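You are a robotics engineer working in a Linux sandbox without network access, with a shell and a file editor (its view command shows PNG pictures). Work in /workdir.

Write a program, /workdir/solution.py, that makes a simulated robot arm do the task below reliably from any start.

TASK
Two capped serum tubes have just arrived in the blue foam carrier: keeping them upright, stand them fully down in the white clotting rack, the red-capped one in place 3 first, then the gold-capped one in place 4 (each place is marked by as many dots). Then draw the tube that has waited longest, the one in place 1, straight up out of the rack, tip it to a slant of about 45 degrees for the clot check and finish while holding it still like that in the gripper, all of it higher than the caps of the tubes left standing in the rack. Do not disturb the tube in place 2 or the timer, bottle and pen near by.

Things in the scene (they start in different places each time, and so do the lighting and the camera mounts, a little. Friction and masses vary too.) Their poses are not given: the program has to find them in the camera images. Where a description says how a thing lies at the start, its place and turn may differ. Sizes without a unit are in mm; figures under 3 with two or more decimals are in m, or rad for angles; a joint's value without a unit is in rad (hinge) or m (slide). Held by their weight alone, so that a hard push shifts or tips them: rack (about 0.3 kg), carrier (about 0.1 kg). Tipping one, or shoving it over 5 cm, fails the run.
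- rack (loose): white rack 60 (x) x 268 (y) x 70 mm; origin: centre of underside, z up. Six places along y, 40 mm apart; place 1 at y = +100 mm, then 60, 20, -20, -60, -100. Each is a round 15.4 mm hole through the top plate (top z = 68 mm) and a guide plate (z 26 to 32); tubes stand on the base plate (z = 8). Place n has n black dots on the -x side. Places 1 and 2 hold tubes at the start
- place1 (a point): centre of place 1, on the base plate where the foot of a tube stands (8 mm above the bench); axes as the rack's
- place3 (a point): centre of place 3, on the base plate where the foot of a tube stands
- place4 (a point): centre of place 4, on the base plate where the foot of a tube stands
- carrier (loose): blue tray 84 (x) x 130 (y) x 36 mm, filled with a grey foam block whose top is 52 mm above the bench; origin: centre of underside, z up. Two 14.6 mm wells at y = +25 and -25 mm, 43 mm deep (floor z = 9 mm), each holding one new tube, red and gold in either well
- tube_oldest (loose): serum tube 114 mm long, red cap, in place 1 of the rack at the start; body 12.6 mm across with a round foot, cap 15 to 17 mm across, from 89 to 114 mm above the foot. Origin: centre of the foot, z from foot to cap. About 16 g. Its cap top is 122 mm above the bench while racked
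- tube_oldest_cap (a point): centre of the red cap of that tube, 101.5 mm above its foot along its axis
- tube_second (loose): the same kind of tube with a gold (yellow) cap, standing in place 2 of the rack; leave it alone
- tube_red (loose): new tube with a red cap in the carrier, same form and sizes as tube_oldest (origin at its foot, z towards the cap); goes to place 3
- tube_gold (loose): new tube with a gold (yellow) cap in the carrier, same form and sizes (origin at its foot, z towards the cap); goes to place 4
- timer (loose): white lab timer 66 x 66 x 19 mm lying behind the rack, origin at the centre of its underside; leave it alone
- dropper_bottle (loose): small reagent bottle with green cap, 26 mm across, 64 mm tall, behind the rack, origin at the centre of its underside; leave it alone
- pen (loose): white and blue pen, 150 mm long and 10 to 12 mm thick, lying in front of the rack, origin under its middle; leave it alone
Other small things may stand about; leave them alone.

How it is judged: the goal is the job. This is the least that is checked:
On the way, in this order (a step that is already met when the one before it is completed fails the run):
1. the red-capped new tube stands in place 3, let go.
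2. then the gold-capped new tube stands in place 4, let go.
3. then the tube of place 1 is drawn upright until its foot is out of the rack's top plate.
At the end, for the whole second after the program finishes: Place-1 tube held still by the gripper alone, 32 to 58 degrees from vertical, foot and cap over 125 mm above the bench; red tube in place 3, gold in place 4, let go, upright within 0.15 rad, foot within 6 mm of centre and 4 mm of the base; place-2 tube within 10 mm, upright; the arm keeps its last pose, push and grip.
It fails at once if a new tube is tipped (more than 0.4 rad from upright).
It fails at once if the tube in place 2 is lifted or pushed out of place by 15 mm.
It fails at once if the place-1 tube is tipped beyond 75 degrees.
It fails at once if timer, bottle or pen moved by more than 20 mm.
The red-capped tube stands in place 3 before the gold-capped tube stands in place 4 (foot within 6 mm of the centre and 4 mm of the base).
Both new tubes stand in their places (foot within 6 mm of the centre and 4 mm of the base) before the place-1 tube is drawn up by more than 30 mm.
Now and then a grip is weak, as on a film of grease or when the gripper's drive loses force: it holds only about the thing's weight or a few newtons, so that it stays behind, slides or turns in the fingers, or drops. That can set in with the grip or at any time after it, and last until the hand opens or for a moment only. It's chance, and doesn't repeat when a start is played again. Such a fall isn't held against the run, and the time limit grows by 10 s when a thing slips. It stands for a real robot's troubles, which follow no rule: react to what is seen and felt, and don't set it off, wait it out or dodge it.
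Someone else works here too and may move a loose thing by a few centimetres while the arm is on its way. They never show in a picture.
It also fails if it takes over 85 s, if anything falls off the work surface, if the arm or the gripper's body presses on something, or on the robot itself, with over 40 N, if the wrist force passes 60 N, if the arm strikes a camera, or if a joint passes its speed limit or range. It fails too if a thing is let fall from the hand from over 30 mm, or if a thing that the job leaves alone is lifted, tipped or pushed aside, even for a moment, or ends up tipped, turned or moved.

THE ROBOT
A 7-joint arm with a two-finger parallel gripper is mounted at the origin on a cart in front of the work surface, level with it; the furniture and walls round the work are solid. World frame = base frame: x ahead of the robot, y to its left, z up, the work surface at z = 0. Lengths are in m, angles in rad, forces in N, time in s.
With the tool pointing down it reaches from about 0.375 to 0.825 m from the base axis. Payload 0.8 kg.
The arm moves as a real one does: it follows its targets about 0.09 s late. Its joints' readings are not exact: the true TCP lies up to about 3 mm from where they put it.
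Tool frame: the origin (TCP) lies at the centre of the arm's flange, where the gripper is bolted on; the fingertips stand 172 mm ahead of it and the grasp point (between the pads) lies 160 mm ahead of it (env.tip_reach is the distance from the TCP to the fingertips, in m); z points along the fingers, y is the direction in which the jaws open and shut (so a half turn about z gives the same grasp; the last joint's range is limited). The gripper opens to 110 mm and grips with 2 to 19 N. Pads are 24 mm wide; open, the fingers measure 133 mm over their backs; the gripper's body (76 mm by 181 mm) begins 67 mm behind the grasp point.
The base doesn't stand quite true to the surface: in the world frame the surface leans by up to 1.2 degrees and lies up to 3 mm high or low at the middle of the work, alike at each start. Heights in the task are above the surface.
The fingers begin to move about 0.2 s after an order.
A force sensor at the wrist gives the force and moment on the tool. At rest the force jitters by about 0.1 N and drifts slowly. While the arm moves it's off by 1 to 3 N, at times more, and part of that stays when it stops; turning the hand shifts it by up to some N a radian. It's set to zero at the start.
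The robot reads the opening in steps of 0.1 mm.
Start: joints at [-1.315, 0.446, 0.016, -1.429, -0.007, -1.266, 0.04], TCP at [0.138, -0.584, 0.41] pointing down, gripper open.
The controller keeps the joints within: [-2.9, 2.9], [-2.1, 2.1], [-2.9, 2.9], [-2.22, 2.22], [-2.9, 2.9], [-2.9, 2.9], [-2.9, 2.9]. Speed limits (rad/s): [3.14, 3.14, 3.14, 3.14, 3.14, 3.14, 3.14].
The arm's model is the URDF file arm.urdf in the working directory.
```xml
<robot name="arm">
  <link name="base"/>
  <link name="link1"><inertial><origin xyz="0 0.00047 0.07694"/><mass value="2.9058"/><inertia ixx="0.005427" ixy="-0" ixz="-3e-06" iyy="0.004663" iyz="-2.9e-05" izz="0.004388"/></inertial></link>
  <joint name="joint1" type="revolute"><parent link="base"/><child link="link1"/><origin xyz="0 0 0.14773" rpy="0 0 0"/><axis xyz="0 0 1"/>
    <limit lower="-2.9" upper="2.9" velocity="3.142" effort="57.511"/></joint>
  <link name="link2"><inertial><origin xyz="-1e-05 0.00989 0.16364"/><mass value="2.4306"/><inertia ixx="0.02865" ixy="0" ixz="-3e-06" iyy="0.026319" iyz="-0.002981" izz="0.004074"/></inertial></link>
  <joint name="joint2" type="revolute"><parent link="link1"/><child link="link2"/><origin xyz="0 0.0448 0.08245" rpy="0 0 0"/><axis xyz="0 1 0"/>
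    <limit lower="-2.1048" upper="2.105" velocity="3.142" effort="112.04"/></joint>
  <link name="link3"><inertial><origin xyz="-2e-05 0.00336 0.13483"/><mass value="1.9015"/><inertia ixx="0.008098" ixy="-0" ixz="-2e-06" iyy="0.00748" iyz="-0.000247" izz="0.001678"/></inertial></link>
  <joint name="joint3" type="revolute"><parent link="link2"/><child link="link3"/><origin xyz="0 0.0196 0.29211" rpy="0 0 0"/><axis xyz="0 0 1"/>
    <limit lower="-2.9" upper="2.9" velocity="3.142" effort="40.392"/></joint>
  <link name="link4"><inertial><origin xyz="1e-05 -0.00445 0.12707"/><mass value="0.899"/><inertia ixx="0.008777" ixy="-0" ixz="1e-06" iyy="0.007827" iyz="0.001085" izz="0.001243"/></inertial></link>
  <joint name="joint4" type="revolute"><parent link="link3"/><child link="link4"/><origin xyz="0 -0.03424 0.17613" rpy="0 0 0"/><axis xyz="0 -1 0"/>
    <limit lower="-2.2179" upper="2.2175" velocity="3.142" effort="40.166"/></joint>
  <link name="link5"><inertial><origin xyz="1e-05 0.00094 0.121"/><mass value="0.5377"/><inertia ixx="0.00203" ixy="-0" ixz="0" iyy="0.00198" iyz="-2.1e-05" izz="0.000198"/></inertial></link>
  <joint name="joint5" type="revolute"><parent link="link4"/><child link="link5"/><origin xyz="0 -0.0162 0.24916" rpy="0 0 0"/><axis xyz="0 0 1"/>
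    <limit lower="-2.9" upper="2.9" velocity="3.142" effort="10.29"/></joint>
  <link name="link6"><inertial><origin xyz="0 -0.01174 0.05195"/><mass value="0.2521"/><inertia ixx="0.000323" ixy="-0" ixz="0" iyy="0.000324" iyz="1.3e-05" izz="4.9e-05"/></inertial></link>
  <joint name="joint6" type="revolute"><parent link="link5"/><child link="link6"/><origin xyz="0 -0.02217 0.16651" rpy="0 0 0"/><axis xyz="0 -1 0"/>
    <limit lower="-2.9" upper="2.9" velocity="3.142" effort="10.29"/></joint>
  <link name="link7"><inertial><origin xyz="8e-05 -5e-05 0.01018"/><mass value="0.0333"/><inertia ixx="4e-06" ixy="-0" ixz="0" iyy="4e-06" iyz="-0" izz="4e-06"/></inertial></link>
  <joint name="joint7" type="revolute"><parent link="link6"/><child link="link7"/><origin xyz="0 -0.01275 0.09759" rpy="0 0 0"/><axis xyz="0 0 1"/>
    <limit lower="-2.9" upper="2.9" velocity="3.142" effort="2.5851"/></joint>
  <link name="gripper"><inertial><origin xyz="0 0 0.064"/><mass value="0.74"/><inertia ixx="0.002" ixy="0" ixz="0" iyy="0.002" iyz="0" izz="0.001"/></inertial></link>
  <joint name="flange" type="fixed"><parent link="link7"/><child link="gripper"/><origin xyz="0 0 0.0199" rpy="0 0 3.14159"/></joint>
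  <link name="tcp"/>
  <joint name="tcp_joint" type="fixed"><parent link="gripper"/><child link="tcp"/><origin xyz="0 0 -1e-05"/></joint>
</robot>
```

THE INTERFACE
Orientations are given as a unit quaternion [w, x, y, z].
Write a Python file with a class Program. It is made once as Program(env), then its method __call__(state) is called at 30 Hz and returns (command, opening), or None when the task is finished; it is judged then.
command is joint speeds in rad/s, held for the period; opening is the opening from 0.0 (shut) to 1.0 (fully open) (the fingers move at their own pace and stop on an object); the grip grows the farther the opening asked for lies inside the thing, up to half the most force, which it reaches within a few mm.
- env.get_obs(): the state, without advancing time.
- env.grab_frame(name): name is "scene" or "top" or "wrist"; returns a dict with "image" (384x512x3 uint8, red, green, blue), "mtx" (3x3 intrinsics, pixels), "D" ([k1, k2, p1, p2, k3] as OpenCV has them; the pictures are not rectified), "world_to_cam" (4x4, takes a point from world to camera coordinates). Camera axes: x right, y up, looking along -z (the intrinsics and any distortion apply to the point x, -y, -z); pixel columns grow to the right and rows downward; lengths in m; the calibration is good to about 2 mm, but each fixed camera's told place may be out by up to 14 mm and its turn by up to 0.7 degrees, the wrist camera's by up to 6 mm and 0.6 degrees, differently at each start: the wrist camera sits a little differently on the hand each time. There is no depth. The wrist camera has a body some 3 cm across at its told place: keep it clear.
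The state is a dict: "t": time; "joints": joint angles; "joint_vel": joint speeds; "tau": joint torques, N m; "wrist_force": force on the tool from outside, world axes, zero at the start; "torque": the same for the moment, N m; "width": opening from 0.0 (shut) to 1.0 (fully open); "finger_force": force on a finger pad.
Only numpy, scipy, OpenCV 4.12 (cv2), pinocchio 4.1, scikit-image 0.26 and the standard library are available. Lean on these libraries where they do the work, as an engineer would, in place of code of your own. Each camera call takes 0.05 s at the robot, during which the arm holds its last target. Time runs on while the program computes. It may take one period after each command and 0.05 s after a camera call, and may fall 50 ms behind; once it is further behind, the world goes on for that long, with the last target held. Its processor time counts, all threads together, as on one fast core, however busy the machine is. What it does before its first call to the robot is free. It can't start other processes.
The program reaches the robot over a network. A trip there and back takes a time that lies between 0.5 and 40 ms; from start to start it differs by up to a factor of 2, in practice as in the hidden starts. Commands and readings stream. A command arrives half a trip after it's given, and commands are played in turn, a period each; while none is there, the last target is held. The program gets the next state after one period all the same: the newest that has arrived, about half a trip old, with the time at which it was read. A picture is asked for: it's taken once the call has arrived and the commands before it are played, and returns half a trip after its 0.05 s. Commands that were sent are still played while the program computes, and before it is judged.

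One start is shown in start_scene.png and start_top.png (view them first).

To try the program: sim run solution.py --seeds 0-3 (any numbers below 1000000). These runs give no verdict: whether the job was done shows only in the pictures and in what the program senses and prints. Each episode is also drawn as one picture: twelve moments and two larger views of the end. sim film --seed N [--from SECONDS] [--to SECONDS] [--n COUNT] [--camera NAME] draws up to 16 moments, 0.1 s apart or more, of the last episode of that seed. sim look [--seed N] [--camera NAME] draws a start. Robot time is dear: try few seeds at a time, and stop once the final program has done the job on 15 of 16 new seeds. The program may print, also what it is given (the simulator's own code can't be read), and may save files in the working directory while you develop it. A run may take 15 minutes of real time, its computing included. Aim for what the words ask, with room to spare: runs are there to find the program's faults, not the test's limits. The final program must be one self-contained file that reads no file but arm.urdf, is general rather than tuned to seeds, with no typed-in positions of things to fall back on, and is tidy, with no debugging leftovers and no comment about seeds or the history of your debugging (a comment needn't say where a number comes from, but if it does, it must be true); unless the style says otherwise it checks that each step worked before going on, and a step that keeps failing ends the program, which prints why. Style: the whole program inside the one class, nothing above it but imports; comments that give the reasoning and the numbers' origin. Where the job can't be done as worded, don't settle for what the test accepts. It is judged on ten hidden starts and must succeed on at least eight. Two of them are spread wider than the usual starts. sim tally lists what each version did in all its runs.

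View /workdir/start_scene.png

View /workdir/start_top.png

```bash
cd /workdir; ls -la; sim --help; sim run --help; sim look --help; sim film --help; nproc; python3 -V
```

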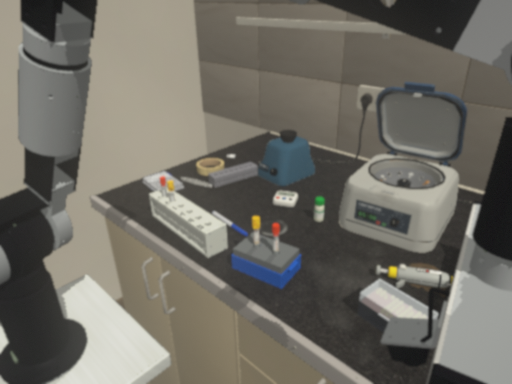

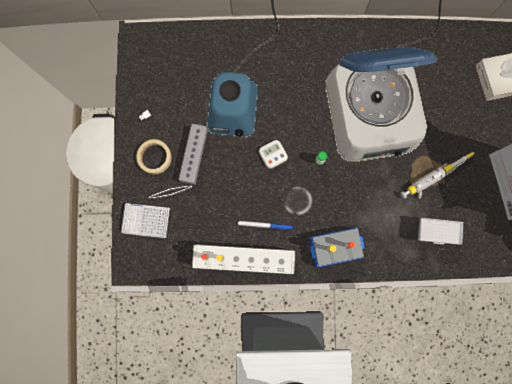

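```text
total 532
drwxr-xr-x  3 agent agent   4096 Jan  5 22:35 .
drwxr-xr-x 23 root  root    4096 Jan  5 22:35 ..
-rw-r--r--  1 agent agent   3438 Jan  1  1970 arm.urdf
drwxr-xr-x  2 agent agent   4096 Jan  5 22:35 pics
-rw-r--r--  1 agent agent 221456 Jan  1  1970 start_scene.png
-rw-r--r--  1 agent agent 299632 Jan  1  1970 start_top.png
usage: sim [-h] {run,look,film,tally} ...

positional arguments:
  {run,look,film,tally}

options:
  -h, --help            show this help message and exit
usage: sim run [-h] [--seeds SEEDS] [--film] program

positional arguments:
  program

options:
  -h, --help     show this help message and exit
  --seeds SEEDS
  --film
usage: sim look [-h] [--seed SEED] [--camera CAMERA]

options:
  -h, --help       show this help message and exit
  --seed SEED
  --camera CAMERA
usage: sim film [-h] [--seed SEED] [--from START] [--to STOP] [--n N]
                [--camera CAMERA]

options:
  -h, --help       show this help message and exit
  --seed SEED
  --from START
  --to STOP
  --n N
  --camera CAMERA
4
Python 3.13.15
```

```bash
cd /workdir; ls pics; for s in 1 2 3 4 5 6; do sim look --seed $s --camera top; done; sim look --seed 1 --camera wrist; sim look --seed 1; ls pics; cat arm.urdf | head -5
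```

```text
picture: /workdir/pics/look_1.png
picture: /workdir/pics/look_2.png
picture: /workdir/pics/look_3.png
picture: /workdir/pics/look_4.png
picture: /workdir/pics/look_5.png
picture: /workdir/pics/look_6.png
picture: /workdir/pics/look_7.png
picture: /workdir/pics/look_8.png
look_1.png
look_2.png
look_3.png
look_4.png
look_5.png
look_6.png
look_7.png
look_8.png
<robot name="arm">
  <link name="base"/>
  <link name="link1"><inertial><origin xyz="0 0.00047 0.07694"/><mass value="2.9058"/><inertia ixx="0.005427" ixy="-0" ixz="-3e-06" iyy="0.004663" iyz="-2.9e-05" izz="0.004388"/></inertial></link>
  <joint name="joint1" type="revolute"><parent link="base"/><child link="link1"/><origin xyz="0 0 0.14773" rpy="0 0 0"/><axis xyz="0 0 1"/>
    <limit lower="-2.9" upper="2.9" velocity="3.142" effort="57.511"/></joint>
```

```bash
cd /workdir; python3 -c "
import cv2,numpy as np
im=[cv2.imread(f'pics/look_{i}.png') for i in range(1,9)]
print([i.shape for i in im])
im=[cv2.resize(i,(512,384)) for i in im]+[np.zeros((384,512,3),np.uint8)]
cv2.imwrite('m.png',np.vstack([np.hstack(im[i:i+3]) for i in (0,3,6)]))"
```

View /workdir/m.png

```text
[(384, 512, 3), (384, 512, 3), (384, 512, 3), (384, 512, 3), (384, 512, 3), (384, 512, 3), (384, 512, 3), (384, 512, 3)]
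```

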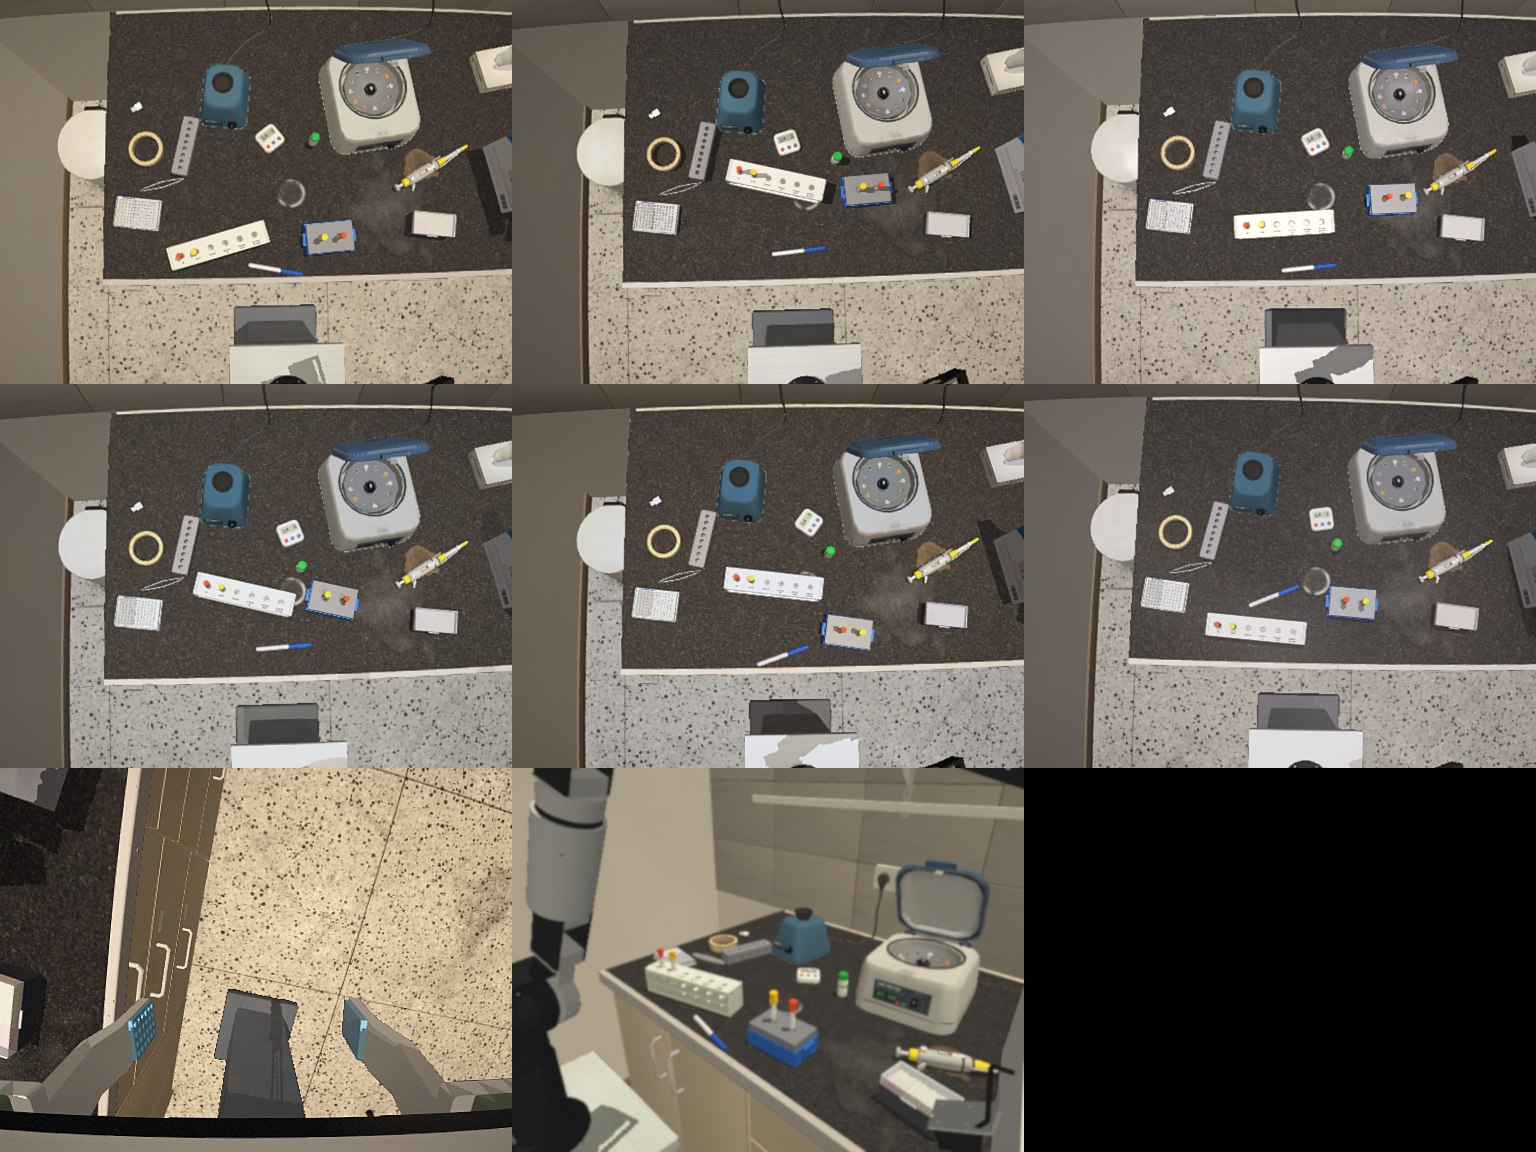

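```bash
cd /workdir; mkdir -p dev data; cat > dev/p0.py <<'E'
import numpy as np, pickle
class Program:
    def __init__(s, env):
        s.env=env; s.g=s.run()
        print([a for a in dir(env) if not a.startswith('_')], env.tip_reach)
    def __call__(s, st):
        s.st=st
        return next(s.g,None)
    def run(s):
        np.set_printoptions(precision=4,suppress=True,linewidth=150)
        print(s.st)
        out=[]
        for n in ('top','scene','wrist'):
            f=s.env.grab_frame(n); out.append((n,f,s.st))
            print(n,{k:v for k,v in f.items() if k!='image'})
        for o in (0.5,0.3,0.15,0.0):
            for i in range(30):
                yield np.zeros(7),o
                if i%3==0: print(round(s.st['t'],3),o,s.st['width'],s.st['finger_force'],s.st['wrist_force'])
            out.append(('wrist',s.env.grab_frame('wrist'),s.st))
        pickle.dump(out,open('/workdir/data/p0.pkl','wb'))
E
time sim run dev/p0.py --seeds 0; ls data pics
```

```text
seed 0: ran (5.85 s)
  peaks (forces smoothed over 0.04 s; joint_speed as a share of its limit): {'wrist_N': 0.07, 'joint_speed': 0.0}
  printed:
    ['Unreachable', 'get_obs', 'grab_frame', 'tip_reach'] 0.1716
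    {'t': 0.0, 'joints': array([-1.3148,  0.4468,  0.0157, -1.4301, -0.0068, -1.2662,  0.0404]), 'joint_vel': array([-0.0015, -0.0004, -0.0011,  0.0001,  0.0008,  0.002 ,  0.0002]), 'tau': array([ -0.1855, -21.049 ,  -0.6458,   6.9114,  -0.3482,  -0.0226,   0.0131]), 'wrist_force': array([0., 0., 0.]), 'torque': array([-0.0026, -0.0017, -0.004 ]), 'finger_force': 0.0, 'width': 0.9998543335761106}
    top {'mtx': array([[499.6177,   0.    , 257.9597],
           [  0.    , 499.6177, 190.6221],
           [  0.    ,   0.    ,   1.    ]]), 'D': array([-0.1549,  0.    ,  0.    ,  0.    ,  0.    ]), 'world_to_cam': array([[-0.0031, -1.    , -0.0001,  0.0973],
           [ 0.9886, -0.003 ,  0.1508, -0.6053],
           [-0.1508,  0.0003,  0.9886, -1.3174],
           [ 0.    ,  0.    ,  0.    ,  1.    ]])}
    scene {'mtx': array([[395.7525,   0.    , 252.4052],
           [  0.    , 395.7525, 190.041 ],
           [  0.    ,   0.    ,   1.    ]]), 'D': array([0.0212, 0.    , 0.    , 0.    , 0.    ]), 'world_to_cam': array([[ 0.6979, -0.7156, -0.0296, -0.3515],
           [ 0.3168,  0.2713,  0.9088, -0.2838],
           [-0.6423, -0.6436,  0.4161, -0.6807],
           [ 0.    ,  0.    ,  0.    ,  1.    ]])}
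    wrist {'mtx': array([[280.8837,   0.    , 257.0698],
           [  0.    , 280.8837, 195.2804],
           [  0.    ,   0.    ,   1.    ]]), 'D': array([-0.0564,  0.    ,  0.    ,  0.    ,  0.    ]), 'world_to_cam': array([[-0.9731, -0.2303,  0.0001, -0.0004],
           [ 0.2222, -0.9391, -0.2622, -0.5434],
           [ 0.0605, -0.2552,  0.965 , -0.5511],
           [ 0.    ,  0.    ,  0.    ,  1.    ]])}
    0.258 0.5 0.9998543335761106 0.0 [-0.0624  0.1994  0.0375]
    0.358 0.5 0.9998543335761106 0.0 [ 0.0289 -0.4273  0.0131]
    0.458 0.5 0.9979606700655499 0.0 [ 0.0626 -0.1323  0.0971]
    0.558 0.5 0.9108521485797524 0.0 [-0.3681  0.0911 -0.058 ]
    0.658 0.5 0.7858703568827385 0.0 [-0.1533  0.0405 -0.0237]
    0.758 0.5 0.657101238164603 0.0 [-0.0249  0.1373  0.1061]
    0.858 0.5 0.5359067734887109 0.0 [-0.0052 -0.2632  0.0542]
    0.958 0.5 0.5046613255644574 0.0 [-0.1425  0.1026  0.2894]
    1.058 0.5 0.5008739985433357 0.0 [-0.1714 -0.0512 -0.1993]
    1.158 0.5 0.4999271667880553 0.0 [-0.0361 -0.2265 -0.1692]
    1.342 0.3 0.4999271667880553 0.0 [ 0.2236 -0.034  -0.2569]
    1.442 0.3 0.4999271667880553 0.0 [-0.1795 -0.0207 -0.2935]
    1.542 0.3 0.4980335032774945 0.0 [ 0.205  -0.0362 -0.1366]
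    1.642 0.3 0.4099781500364166 0.0 [ 0.1525 -0.1962  0.0187]
    1.742 0.3 0.3171886380189366 0.0 [-0.0564  0.0435  0.2227]
    1.842 0.3 0.3020393299344501 0.0 [-0.1137  0.0224 -0.0296]
    1.942 0.3 0.3001456664238893 0.0 [ 0.1132  0.1177 -0.1321]
    2.042 0.3 0.3001456664238893 0.0 [-0.0587 -0.1155 -0.086 ]
    2.142 0.3 0.3001456664238893 0.0 [0.2491 0.1195 0.0848]
    2.242 0.3 0.3001456664238893 0.0 [-0.0621 -0.0235  0.1012]
    2.417 0.15 0.3001456664238893 0.0 [ 0.0027 -0.0738 -0.4142]
    2.517 0.15 0.3001456664238893 0.0 [ 0.1108  0.0639 -0.015 ]
    2.617 0.15 0.2982520029133285 0.0 [ 0.0936  0.0768 -0.1557]
    2.717 0.15 0.21019664967225055 0.0 [ 0.035   0.304  -0.0325]
    2.817 0.15 0.1571740713765477 0.0 [ 0.3047 -0.1327 -0.1732]
    2.917 0.15 0.15054624908958486 0.0 [ 0.0679  0.1987 -0.1349]
    3.017 0.15 0.15054624908958486 0.0 [-0.0679 -0.2031  0.1385]
    3.117 0.15 0.14959941733430443 0.0 [ 0.2185 -0.1938 -0.1383]
    3.217 0.15 0.14959941733430443 0.0 [0.2178 0.0378 0.0902]
    3.317 0.15 0.14959941733430443 0.0 [ 0.0497 -0.0674 -0.1528]
    3.5 0.0 0.14959941733430443 0.0 [ 0.1837  0.1751 -0.0546]
    3.6 0.0 0.14959941733430443 0.0 [-0.0774  0.0963 -0.0956]
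    3.7 0.0 0.14865258557902403 0.0 [ 0.0245  0.1296 -0.1024]
    3.8 0.0 0.0605972323379461 0.0 [ 0.0694  0.0809 -0.1594]
    3.9 0.0 0.007574654042243263 0.0 [ 0.1134 -0.1812 -0.2116]
    4.0 0.0 0.0047341587764020395 0.0 [-0.1451  0.2032 -0.2179]
    4.1 0.0 0.0047341587764020395 0.0 [-0.01   -0.1058 -0.0536]
    4.2 0.0 0.0047341587764020395 0.0 [0.0276 0.1299 0.0378]
    4.3 0.0 0.0047341587764020395 0.0 [0.0577 0.101  0.0678]
    4.4 0.0 0.0047341587764020395 0.0 [-0.0855  0.1388  0.1868]
seed 0 drawn, picture: /workdir/pics/film_1_0.png
1 run
data:
p0.pkl

pics:
film_1_0.png
look_1.png
look_2.png
look_3.png
look_4.png
look_5.png
look_6.png
look_7.png
look_8.png

real	0m7.603s
user	0m0.028s
sys	0m0.000s
```

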